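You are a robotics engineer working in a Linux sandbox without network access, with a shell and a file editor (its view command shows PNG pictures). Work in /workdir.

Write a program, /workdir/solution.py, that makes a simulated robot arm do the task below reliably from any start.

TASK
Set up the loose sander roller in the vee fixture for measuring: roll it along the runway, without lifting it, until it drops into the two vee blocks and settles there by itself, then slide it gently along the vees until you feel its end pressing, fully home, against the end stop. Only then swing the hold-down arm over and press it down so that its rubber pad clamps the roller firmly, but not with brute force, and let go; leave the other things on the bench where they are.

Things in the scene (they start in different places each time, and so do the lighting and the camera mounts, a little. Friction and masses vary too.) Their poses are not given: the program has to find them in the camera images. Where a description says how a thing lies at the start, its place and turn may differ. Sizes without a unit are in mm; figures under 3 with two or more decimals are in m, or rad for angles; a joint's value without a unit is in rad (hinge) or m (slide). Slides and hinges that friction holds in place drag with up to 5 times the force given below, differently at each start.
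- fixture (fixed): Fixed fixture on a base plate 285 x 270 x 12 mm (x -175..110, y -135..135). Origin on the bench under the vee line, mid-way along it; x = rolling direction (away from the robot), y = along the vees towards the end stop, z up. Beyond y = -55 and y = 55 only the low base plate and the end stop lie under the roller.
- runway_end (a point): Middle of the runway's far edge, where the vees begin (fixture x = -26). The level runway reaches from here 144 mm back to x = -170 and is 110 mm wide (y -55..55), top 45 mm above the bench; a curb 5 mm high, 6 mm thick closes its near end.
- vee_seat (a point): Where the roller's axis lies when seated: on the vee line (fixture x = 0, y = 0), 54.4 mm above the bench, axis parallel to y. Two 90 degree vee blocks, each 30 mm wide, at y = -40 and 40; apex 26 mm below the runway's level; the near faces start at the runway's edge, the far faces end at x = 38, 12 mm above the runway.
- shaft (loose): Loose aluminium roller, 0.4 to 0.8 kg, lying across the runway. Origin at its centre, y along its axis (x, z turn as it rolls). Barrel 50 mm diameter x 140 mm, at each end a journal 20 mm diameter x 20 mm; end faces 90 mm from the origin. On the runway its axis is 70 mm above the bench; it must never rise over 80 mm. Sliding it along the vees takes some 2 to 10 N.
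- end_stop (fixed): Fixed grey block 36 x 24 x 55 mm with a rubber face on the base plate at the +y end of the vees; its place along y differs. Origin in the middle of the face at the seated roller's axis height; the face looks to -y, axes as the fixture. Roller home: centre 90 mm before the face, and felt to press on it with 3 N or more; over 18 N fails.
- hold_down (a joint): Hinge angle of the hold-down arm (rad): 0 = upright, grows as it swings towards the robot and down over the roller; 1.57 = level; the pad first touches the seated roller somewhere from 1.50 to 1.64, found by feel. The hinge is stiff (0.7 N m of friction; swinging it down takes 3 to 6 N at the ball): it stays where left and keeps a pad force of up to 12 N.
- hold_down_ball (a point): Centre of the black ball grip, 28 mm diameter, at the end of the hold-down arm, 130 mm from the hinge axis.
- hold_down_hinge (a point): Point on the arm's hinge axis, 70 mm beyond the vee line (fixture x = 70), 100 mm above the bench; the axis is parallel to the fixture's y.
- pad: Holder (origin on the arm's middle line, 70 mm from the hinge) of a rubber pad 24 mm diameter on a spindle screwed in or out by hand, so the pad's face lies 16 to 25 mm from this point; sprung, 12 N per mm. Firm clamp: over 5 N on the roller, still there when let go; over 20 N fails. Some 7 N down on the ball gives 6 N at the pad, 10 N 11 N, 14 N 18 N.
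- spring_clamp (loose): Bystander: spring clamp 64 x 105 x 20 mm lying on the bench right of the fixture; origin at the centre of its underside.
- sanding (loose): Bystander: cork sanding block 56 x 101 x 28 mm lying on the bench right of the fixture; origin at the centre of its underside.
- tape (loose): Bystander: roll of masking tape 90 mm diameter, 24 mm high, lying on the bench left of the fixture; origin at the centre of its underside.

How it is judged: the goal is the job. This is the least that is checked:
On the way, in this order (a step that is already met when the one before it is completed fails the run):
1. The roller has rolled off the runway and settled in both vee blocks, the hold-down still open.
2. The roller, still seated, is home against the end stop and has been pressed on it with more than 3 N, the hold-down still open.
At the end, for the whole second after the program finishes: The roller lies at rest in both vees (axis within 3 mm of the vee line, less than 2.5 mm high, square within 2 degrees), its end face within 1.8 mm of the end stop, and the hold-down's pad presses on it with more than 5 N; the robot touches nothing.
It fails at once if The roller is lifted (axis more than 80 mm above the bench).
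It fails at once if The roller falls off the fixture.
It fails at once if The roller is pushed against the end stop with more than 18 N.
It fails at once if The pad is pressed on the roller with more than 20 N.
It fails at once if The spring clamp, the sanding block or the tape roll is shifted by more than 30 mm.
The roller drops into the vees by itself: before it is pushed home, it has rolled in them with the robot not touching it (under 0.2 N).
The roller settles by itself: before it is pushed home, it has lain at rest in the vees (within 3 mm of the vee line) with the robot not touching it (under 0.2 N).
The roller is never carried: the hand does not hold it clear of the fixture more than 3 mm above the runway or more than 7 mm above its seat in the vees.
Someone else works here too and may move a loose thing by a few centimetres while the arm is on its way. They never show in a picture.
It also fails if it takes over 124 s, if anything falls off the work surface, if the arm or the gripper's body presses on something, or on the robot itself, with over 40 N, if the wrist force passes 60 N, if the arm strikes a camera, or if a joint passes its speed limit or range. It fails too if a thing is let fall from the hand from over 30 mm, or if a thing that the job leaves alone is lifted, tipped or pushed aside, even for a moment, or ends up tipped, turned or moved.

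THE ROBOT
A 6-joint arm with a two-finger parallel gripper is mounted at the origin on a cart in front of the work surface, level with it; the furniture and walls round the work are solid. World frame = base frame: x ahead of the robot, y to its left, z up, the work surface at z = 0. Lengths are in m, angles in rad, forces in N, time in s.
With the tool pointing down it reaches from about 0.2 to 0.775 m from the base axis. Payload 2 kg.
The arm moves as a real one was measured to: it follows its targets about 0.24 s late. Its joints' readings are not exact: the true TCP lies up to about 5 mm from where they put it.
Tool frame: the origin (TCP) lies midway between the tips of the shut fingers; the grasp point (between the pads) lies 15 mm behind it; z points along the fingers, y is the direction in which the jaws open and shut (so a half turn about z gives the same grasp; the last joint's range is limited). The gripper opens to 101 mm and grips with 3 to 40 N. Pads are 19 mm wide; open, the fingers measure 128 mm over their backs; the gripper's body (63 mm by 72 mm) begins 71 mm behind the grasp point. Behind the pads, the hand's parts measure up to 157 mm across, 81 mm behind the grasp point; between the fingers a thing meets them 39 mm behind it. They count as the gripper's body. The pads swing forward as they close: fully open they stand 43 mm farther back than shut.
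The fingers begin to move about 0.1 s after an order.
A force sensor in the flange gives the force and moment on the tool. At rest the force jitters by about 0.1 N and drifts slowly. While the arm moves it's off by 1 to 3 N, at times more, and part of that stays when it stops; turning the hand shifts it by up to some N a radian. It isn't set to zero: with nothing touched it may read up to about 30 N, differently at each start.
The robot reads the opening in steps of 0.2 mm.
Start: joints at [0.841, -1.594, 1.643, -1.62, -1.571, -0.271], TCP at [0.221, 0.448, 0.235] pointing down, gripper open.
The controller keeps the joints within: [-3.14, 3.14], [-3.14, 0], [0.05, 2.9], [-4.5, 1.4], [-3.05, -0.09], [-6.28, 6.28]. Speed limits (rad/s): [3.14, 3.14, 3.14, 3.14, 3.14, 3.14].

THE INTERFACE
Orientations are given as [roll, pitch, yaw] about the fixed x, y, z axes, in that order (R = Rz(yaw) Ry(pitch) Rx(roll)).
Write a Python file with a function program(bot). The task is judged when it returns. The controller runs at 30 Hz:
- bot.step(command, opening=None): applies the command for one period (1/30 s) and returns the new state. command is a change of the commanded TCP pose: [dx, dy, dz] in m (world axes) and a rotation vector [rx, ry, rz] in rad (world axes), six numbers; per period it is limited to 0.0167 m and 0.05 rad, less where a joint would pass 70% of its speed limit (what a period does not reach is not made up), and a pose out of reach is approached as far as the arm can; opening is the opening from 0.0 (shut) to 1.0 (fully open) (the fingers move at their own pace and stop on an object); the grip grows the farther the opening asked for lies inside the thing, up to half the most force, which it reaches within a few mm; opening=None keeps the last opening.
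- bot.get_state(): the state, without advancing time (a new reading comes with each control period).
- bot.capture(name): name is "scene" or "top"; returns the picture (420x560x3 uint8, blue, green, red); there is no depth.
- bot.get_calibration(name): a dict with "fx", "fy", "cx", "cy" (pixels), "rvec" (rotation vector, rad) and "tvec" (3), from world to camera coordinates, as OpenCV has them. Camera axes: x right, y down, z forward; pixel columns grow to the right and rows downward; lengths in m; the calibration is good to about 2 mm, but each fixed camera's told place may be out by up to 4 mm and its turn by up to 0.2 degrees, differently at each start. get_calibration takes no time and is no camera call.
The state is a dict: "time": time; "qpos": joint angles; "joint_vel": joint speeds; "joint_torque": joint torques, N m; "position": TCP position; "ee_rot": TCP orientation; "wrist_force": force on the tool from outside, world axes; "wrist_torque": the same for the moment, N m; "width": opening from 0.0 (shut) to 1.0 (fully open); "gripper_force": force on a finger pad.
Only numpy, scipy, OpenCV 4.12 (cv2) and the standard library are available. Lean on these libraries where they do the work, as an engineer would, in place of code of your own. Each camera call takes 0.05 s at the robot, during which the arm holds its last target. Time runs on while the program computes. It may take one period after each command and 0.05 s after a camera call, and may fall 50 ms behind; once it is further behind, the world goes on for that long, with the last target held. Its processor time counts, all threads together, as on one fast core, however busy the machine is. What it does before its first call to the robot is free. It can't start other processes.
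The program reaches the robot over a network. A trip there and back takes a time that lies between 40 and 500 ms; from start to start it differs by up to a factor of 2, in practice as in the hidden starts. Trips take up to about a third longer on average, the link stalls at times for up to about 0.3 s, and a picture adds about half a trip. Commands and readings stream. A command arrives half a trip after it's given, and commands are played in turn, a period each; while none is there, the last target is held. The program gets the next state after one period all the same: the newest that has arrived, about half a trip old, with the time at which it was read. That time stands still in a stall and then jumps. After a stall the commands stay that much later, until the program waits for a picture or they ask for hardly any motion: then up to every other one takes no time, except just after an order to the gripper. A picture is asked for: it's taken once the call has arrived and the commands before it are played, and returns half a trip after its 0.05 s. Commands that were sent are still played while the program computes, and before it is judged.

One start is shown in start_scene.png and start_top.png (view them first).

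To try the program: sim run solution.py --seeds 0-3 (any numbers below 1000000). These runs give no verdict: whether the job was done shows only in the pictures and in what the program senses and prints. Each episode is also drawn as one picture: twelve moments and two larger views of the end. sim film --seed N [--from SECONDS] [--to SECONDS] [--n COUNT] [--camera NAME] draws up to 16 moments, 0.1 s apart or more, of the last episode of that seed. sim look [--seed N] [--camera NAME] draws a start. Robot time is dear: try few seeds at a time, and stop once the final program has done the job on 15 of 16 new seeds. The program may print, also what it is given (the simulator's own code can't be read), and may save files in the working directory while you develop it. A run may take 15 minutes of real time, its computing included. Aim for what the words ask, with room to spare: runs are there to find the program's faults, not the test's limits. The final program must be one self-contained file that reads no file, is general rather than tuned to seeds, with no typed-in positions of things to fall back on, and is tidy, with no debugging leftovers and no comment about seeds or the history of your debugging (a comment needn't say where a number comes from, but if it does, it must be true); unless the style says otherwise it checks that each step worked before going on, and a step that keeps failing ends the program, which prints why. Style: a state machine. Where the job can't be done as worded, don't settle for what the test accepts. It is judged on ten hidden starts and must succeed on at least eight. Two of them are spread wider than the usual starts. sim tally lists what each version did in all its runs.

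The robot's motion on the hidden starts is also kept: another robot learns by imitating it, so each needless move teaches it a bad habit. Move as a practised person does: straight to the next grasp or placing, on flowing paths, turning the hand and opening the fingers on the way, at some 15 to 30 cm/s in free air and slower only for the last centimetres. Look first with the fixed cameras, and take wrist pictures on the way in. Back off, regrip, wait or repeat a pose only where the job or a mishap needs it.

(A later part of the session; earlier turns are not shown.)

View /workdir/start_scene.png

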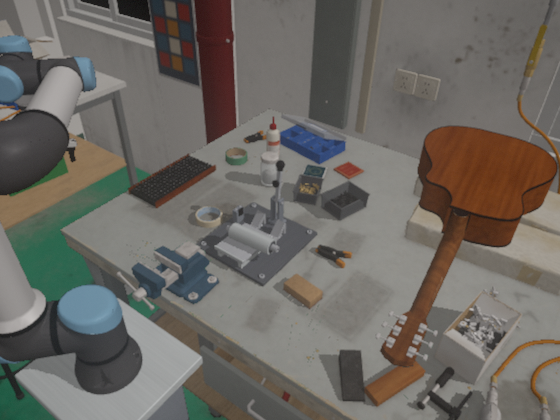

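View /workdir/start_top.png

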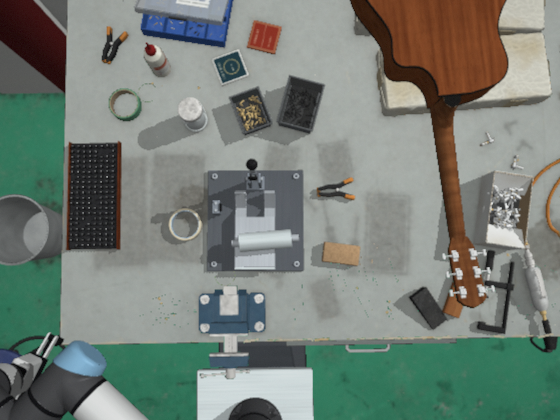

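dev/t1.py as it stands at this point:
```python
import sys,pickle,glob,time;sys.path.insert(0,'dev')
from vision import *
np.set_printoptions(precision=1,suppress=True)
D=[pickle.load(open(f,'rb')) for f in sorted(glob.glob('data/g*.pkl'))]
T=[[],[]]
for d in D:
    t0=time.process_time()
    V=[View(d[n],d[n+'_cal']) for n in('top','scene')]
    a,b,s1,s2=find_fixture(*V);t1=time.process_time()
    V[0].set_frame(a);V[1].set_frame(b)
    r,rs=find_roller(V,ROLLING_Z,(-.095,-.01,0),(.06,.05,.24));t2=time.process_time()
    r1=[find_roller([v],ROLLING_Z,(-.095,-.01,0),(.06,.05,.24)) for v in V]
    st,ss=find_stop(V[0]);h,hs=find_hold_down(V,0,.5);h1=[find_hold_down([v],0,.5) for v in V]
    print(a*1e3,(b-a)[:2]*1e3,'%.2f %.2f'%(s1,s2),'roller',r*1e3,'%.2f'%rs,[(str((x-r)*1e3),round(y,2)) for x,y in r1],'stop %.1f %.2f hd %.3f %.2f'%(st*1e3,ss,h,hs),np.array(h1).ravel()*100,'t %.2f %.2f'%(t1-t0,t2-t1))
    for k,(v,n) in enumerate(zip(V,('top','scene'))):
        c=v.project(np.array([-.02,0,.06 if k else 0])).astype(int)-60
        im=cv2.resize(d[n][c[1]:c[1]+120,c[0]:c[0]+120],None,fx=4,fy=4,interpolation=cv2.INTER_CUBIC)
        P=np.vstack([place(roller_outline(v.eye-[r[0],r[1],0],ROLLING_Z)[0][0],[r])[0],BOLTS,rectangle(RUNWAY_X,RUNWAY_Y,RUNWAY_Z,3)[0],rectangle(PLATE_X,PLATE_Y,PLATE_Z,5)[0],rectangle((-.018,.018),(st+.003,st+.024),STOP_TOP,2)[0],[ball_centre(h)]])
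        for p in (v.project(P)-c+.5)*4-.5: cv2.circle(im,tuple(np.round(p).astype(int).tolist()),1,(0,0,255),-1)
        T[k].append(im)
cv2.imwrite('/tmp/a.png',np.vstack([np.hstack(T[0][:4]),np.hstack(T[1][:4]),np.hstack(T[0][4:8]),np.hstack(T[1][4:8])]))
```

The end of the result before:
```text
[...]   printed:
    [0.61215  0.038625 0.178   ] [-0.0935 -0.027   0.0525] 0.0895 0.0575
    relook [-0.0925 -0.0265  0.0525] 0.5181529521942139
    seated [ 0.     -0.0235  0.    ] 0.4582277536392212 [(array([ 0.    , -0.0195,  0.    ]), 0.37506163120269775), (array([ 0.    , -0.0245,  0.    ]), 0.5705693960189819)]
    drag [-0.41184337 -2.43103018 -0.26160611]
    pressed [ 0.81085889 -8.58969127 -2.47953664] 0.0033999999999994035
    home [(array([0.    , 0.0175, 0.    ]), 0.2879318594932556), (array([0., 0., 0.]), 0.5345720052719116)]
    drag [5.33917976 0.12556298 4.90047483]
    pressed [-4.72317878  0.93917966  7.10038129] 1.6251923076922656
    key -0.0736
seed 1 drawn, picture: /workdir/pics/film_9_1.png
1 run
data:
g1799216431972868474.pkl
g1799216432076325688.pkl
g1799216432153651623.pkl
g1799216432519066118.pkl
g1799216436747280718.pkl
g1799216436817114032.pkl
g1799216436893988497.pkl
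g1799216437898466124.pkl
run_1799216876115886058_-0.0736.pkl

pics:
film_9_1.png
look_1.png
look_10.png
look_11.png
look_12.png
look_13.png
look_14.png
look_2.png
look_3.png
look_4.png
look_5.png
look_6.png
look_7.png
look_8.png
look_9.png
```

```bash
cd /workdir; cat > dev/plot.py <<'E'
import sys,pickle,glob,cv2,numpy as np
sys.path.insert(0,'dev')
def load(i):
    fs=sorted(glob.glob('/workdir/data/run_*.pkl'))
    d=pickle.load(open(fs[i] if isinstance(i,int) else [f for f in fs if i in f][-1],'rb'));F=d['frame'];c,s=np.cos(F[2]),np.sin(F[2]);R=np.array([[c,-s,0],[s,c,0],[0,0,1]]);O=np.array([F[0],F[1],0])
    L=d['log'];g=lambda k:np.array([l[k] for l in L])
    d.update(t=g('time'),p=(g('position')-O)@R*1e3,c=(g('cmd')-O)@R*1e3,f=(g('wrist_force')-L[0]['wrist_force'])@R,m=(g('wrist_torque')-L[0]['wrist_torque'])@R,tag=np.array([str(l['tag']) for l in L]),q=g('qpos'),qd=g('joint_vel'),w=g('width'))
    return d
def panel(x,Y,title='',W=1800,H=300,tags=None):
    im=np.full((H,W,3),255,np.uint8);Y=np.array(Y).reshape(len(x),-1);lo,hi=Y.min(),Y.max()+1e-6
    X=lambda v:50+(v-x.min())/(np.ptp(x)+1e-9)*(W-60);Z=lambda v:H-20-(v-lo)/(hi-lo)*(H-35)
    def ticks(a,b,n):
        s=10**np.floor(np.log10((b-a)/n));s*=[k for k in(1,2,5,10) if (b-a)/(s*k)<=n][0];return np.arange(np.ceil(a/s)*s,b,s)
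    for v in ticks(lo,hi,12): cv2.line(im,(50,int(Z(v))),(W,int(Z(v))),(225,)*3);cv2.putText(im,'%g'%round(v,4),(2,int(Z(v))+4),0,.4,0)
    for v in ticks(x.min(),x.max(),W//60): cv2.line(im,(int(X(v)),0),(int(X(v)),H-20),(225,)*3);cv2.putText(im,'%g'%round(v,4),(int(X(v))-8,H-5),0,.4,0)
    for y,c in zip(Y.T,[(0,0,220),(0,150,0),(220,0,0),(150,150,255),(120,220,120),(255,170,150)]): cv2.polylines(im,[np.c_[X(x),Z(y)].astype(np.int32)],False,c,1,cv2.LINE_AA)
    if tags is not None:
        for k,i in enumerate(np.flatnonzero(tags[1:]!=tags[:-1])+1): cv2.line(im,(int(X(x[i])),0),(int(X(x[i])),H-20),(120,)*3);cv2.putText(im,tags[i],(int(X(x[i]))+2,25+12*(k%3)),0,.4,0)
    cv2.putText(im,title,(60,12),0,.45,0);return im
if __name__=='__main__':
    d=load(int(sys.argv[1]));t=d['t']
    cv2.imwrite('/tmp/p.png',np.vstack([panel(t,d['p'],'pos',tags=d['tag']),panel(t,d['f'],'force',H=500,tags=d['tag']),panel(t,d['m'],'torque'),panel(t,d['c']-d['p'],'cmd-pos')]))
    P=[cv2.resize(p[2][90:330,140:400],None,fx=1.8,fy=1.8,interpolation=cv2.INTER_CUBIC) for p in d['pics']]
    while len(P)%4:P.append(P[0]*0)
    cv2.imwrite('/tmp/a.png',np.vstack([np.hstack(P[i:i+4]) for i in range(0,len(P),4)]))
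E
python3 dev/plot.py -1
```

View /workdir/pics/film_9_1.png

View /tmp/p.png

View /tmp/a.png

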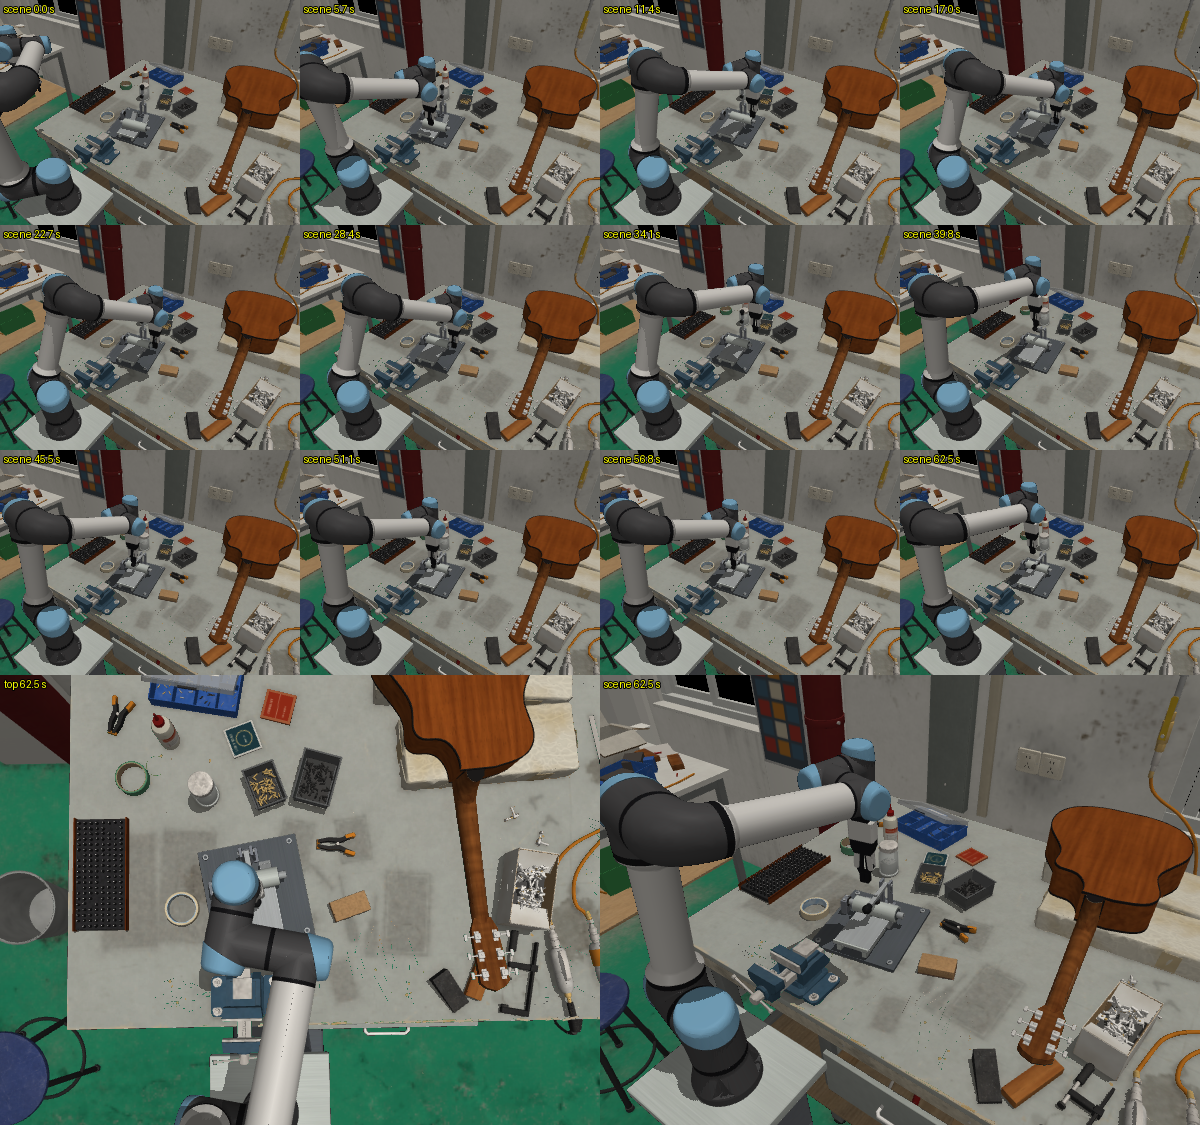

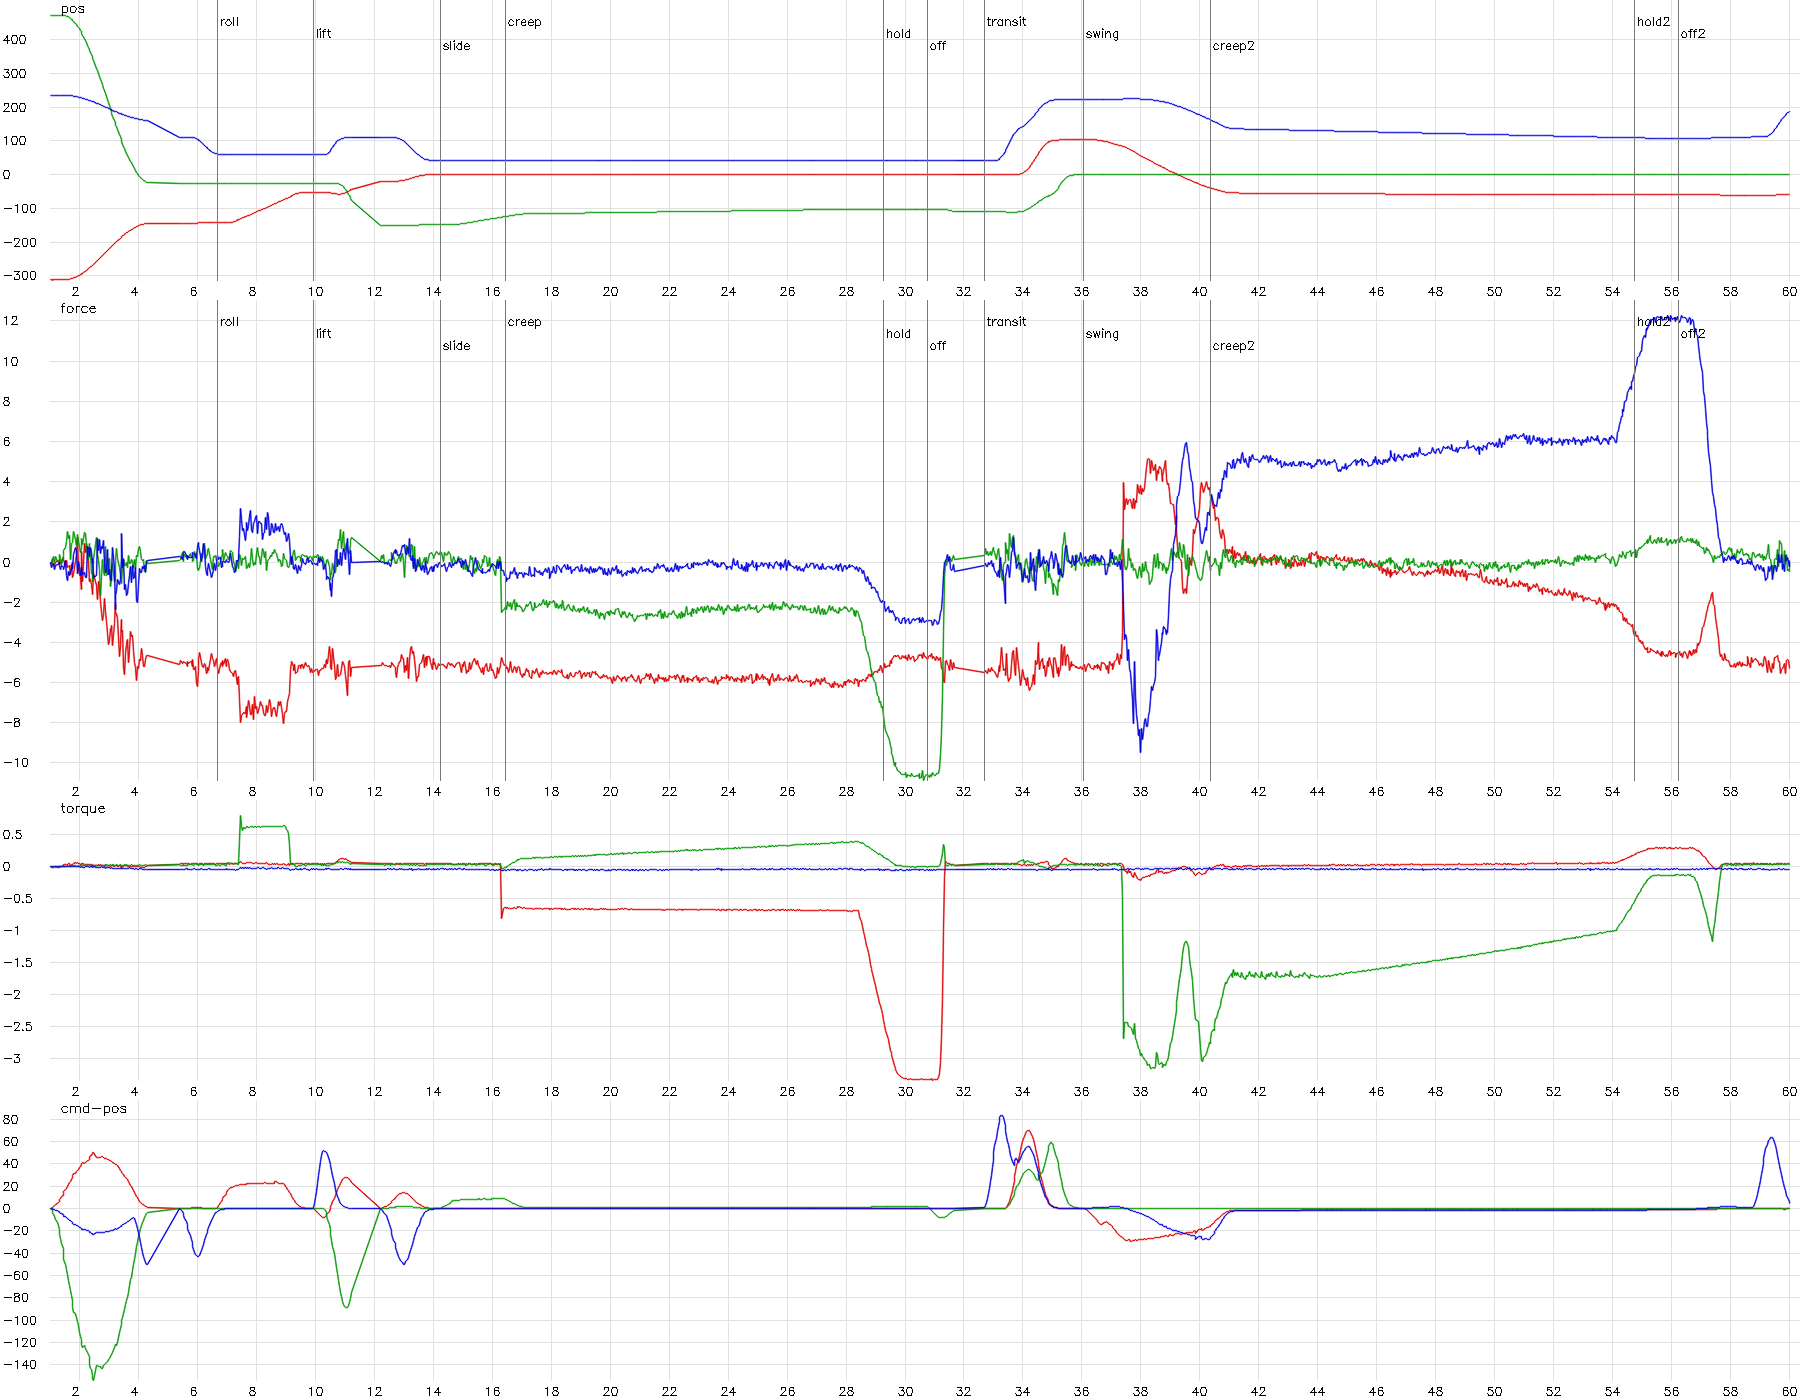

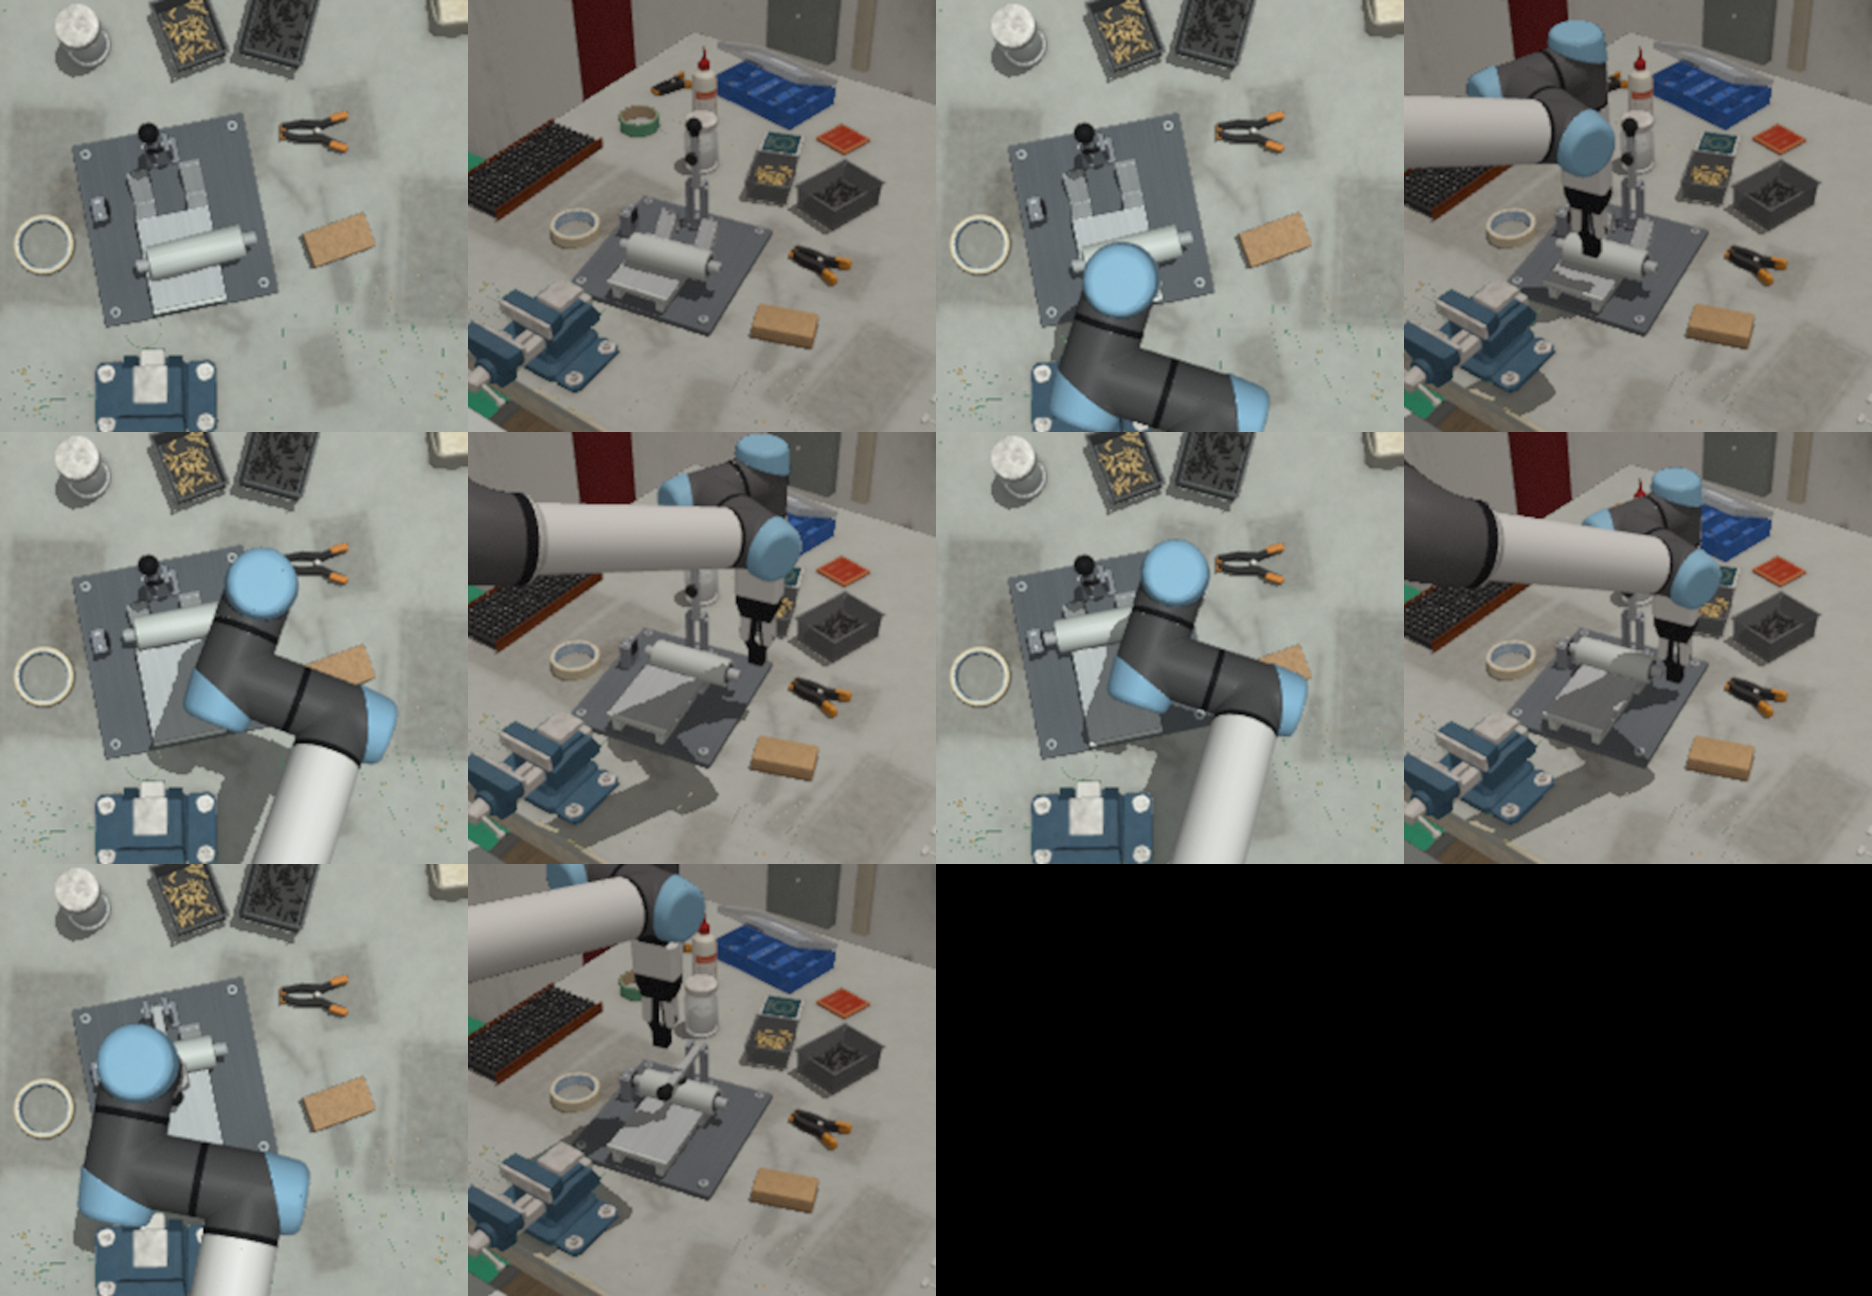

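```bash
cd /workdir; cat > dev/an1.py <<'E'
from plot import *
np.set_printoptions(precision=2,suppress=True,linewidth=200)
d=load(0);t,p,c,f,m,tag=[d[k] for k in 't p c f m tag'.split()]
def av(a,b):
    k=(t>a)&(t<b);return f[k].mean(0),m[k].mean(0),(c-p)[k].mean(0),p[k].mean(0)
for n,a,b in(('free',6.5,7.2),('roll',7.8,8.8),('free',15,16),('slide',26,28),('hold',30.2,30.7),('free',35.8,36.1),('sw',52,54),('hold2',55.7,56.2),('free',58,58.5)):
    print(n,*av(a,b))
k=(t>15.8)&(t<16.8);print(np.c_[t,p[:,1],c[:,1],m[:,0]][k][::2])
k=(t>28.2)&(t<30.2);print(np.c_[t,p[:,1],c[:,1],m[:,0],f[:,1]][k][::3])
k=(t>53.8)&(t<55.8);print(np.c_[t,p[:,2],c[:,2],m[:,1],f[:,0],f[:,2]][k][::3])
k=(t>36)&(t<58);f0,m0,_,_=av(35.8,37)
L=.30
s=p*1e-3+[0,0,L]-[.07,0,.1]
fx=-(m-m0)[:,1]/L
M=(m-m0)+np.cross(s,f-f0)
cv2.imwrite('/tmp/p.png',np.vstack([panel(t[k],np.c_[(f-f0)[:,0],fx][k],'fx'),panel(t[k],np.c_[M[:,1],fx*(s[:,2]-L)-(f-f0)[:,2]*(s[:,0]-.005)][k],'M')]))
# kinematics
def fk(q,d=(.1625,0,0,.1333,.0997,.0996),a=(0,-.425,-.3922,0,0,0),al=(np.pi/2,0,0,np.pi/2,-np.pi/2,0)):
    T=np.diag([-1,-1,1,1.])
    for q_,d_,a_,l in zip(q,d,a,al):
        c,s,cl,sl=np.cos(q_),np.sin(q_),np.cos(l),np.sin(l);T=T@np.array([[c,-s*cl,s*sl,a_*c],[s,c*cl,-c*sl,a_*s],[0,sl,cl,d_],[0,0,0,1]])
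    return T
for i in(0,200,1000): print(fk(d['q'][i])[:3,3]*1e3,d['log'][i]['position']*1e3)
E
cd dev; python3 an1.py; cd ..; python3 -c "
import sys;sys.path.insert(0,'dev')
from plot import *
d=load(0)
o=[cv2.resize(d['pics'][i][2][y:y+90,x:x+90],None,fx=7,fy=7,interpolation=cv2.INTER_CUBIC) for i,x,y in((3,200,170),(5,255,160),(9,200,140))]
o2=[cv2.resize(d['pics'][i][2][y:y+90,x:x+90],None,fx=7,fy=7,interpolation=cv2.INTER_CUBIC) for i,x,y in((0,180,270),(1,130,225),(7,225,175))]
cv2.imwrite('/tmp/a.png',np.vstack([np.hstack(o),np.hstack(o2)]))"
```

View /tmp/p.png

View /tmp/a.png

```text
free [-5.13  0.25 -0.  ] [ 0.05  0.03 -0.04] [ 8.9   0.01 -1.49] [-142.33  -26.51   59.49]
roll [-7.3   0.28  1.76] [ 0.05  0.62 -0.03] [22.84  0.07 -0.07] [-98.68 -26.57  58.07]
free [-5.22 -0.12 -0.31] [ 0.04  0.03 -0.04] [-0.    8.34 -0.  ] [   0.   -137.59   42.  ]
slide [-5.98 -2.36 -0.23] [-0.68  0.36 -0.04] [ 0.13  1.02 -0.01] [  -0.13 -104.28   42.01]
hold [ -4.7  -10.65  -2.89] [-3.32 -0.   -0.05] [ 0.16  1.59 -0.1 ] [  -0.16 -102.19   42.1 ]
free [-5.24 -0.01  0.17] [ 0.04  0.03 -0.05] [-0.06  0.2   0.01] [102.53  -0.2  221.78]
sw [-1.8   0.13  6.05] [ 0.05 -1.09 -0.04] [-0.87  0.15 -1.81] [-59.47  -0.15 112.17]
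hold2 [-4.58  1.04 12.12] [ 0.29 -0.13 -0.04] [-0.84  0.19 -1.13] [-59.73  -0.19 108.04]
free [-5.12  0.46  0.09] [ 0.04  0.03 -0.04] [ 0.   -0.    1.38] [-60.57   0.   110.04]
[[  15.81 -133.19 -125.      0.05]
 [  15.88 -132.3  -124.      0.04]
 [  15.94 -131.42 -123.      0.05]
 [  15.97 -130.98 -122.      0.04]
 [  16.02 -130.4  -121.      0.04]
 [  16.13 -128.75 -120.      0.04]
 [  16.21 -127.63 -119.      0.05]
 [  16.27 -126.65 -118.      0.05]
 [  16.32 -125.96 -117.     -0.81]
 [  16.41 -124.97 -116.     -0.64]
 [  16.48 -123.99 -115.92   -0.65]
 [  16.53 -123.11 -115.84   -0.64]
 [  16.58 -122.37 -115.76   -0.66]
 [  16.67 -121.13 -115.68   -0.65]
 [  16.74 -120.   -115.6    -0.64]]
[[  28.24 -102.78 -101.8    -0.68   -2.43]
 [  28.33 -102.68 -101.68   -0.69   -2.72]
 [  28.43 -102.55 -101.56   -0.69   -2.58]
 [  28.52 -102.51 -101.44   -0.86   -3.01]
 [  28.63 -102.49 -101.32   -1.08   -3.7 ]
 [  28.72 -102.46 -101.2    -1.28   -4.46]
 [  28.84 -102.43 -101.08   -1.53   -5.21]
 [  28.91 -102.41 -100.96   -1.67   -5.7 ]
 [  29.04 -102.37 -100.84   -1.93   -6.41]
 [  29.14 -102.35 -100.72   -2.14   -6.99]
 [  29.23 -102.33 -100.6    -2.29   -7.21]
 [  29.31 -102.31 -100.6    -2.47   -8.11]
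 [  29.43 -102.27 -100.6    -2.69   -8.74]
 [  29.52 -102.24 -100.6    -2.9    -9.31]
 [  29.63 -102.23 -100.6    -3.1   -10.13]
 [  29.72 -102.21 -100.6    -3.21  -10.22]
 [  29.82 -102.2  -100.6    -3.26  -10.44]
 [  29.94 -102.19 -100.6    -3.3   -10.56]
 [  30.03 -102.19 -100.6    -3.31  -10.49]
 [  30.12 -102.2  -100.6    -3.32  -10.63]]
[[ 53.81 110.57 108.72  -1.02  -2.32   6.1 ]
 [ 53.92 110.34 108.52  -1.01  -2.12   6.09]
 [ 54.02 110.13 108.32  -1.01  -2.06   6.19]
 [ 54.12 109.91 108.12  -1.    -2.16   5.97]
 [ 54.23 109.74 107.92  -0.91  -2.48   6.85]
 [ 54.33 109.57 107.71  -0.84  -2.55   7.23]
 [ 54.4  109.44 107.51  -0.79  -2.74   8.  ]
 [ 54.51 109.26 107.31  -0.71  -3.08   8.44]
 [ 54.62 109.07 107.11  -0.62  -3.18   8.59]
 [ 54.71 108.93 106.91  -0.58  -3.5    9.23]
 [ 54.79 108.79 106.91  -0.51  -3.57   9.71]
 [ 54.92 108.57 106.91  -0.4   -3.97  10.28]
 [ 55.02 108.42 106.91  -0.32  -3.94  11.02]
 [ 55.1  108.28 106.91  -0.26  -4.37  11.17]
 [ 55.17 108.19 106.91  -0.22  -4.27  11.67]
 [ 55.3  108.1  106.91  -0.15  -4.32  11.87]
 [ 55.42 108.06 106.91  -0.14  -4.46  12.17]
 [ 55.52 108.05 106.91  -0.14  -4.39  12.2 ]
 [ 55.62 108.04 106.91  -0.13  -4.66  12.23]
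 [ 55.67 108.04 106.91  -0.14  -4.71  12.22]]
[221.88 447.75 468.38] [221.43 448.29 234.99]
[536.82  -2.49 291.37] [537.07  -1.88  58.07]
[696.93  53.22 456.77] [697.11  53.91 223.37]
```

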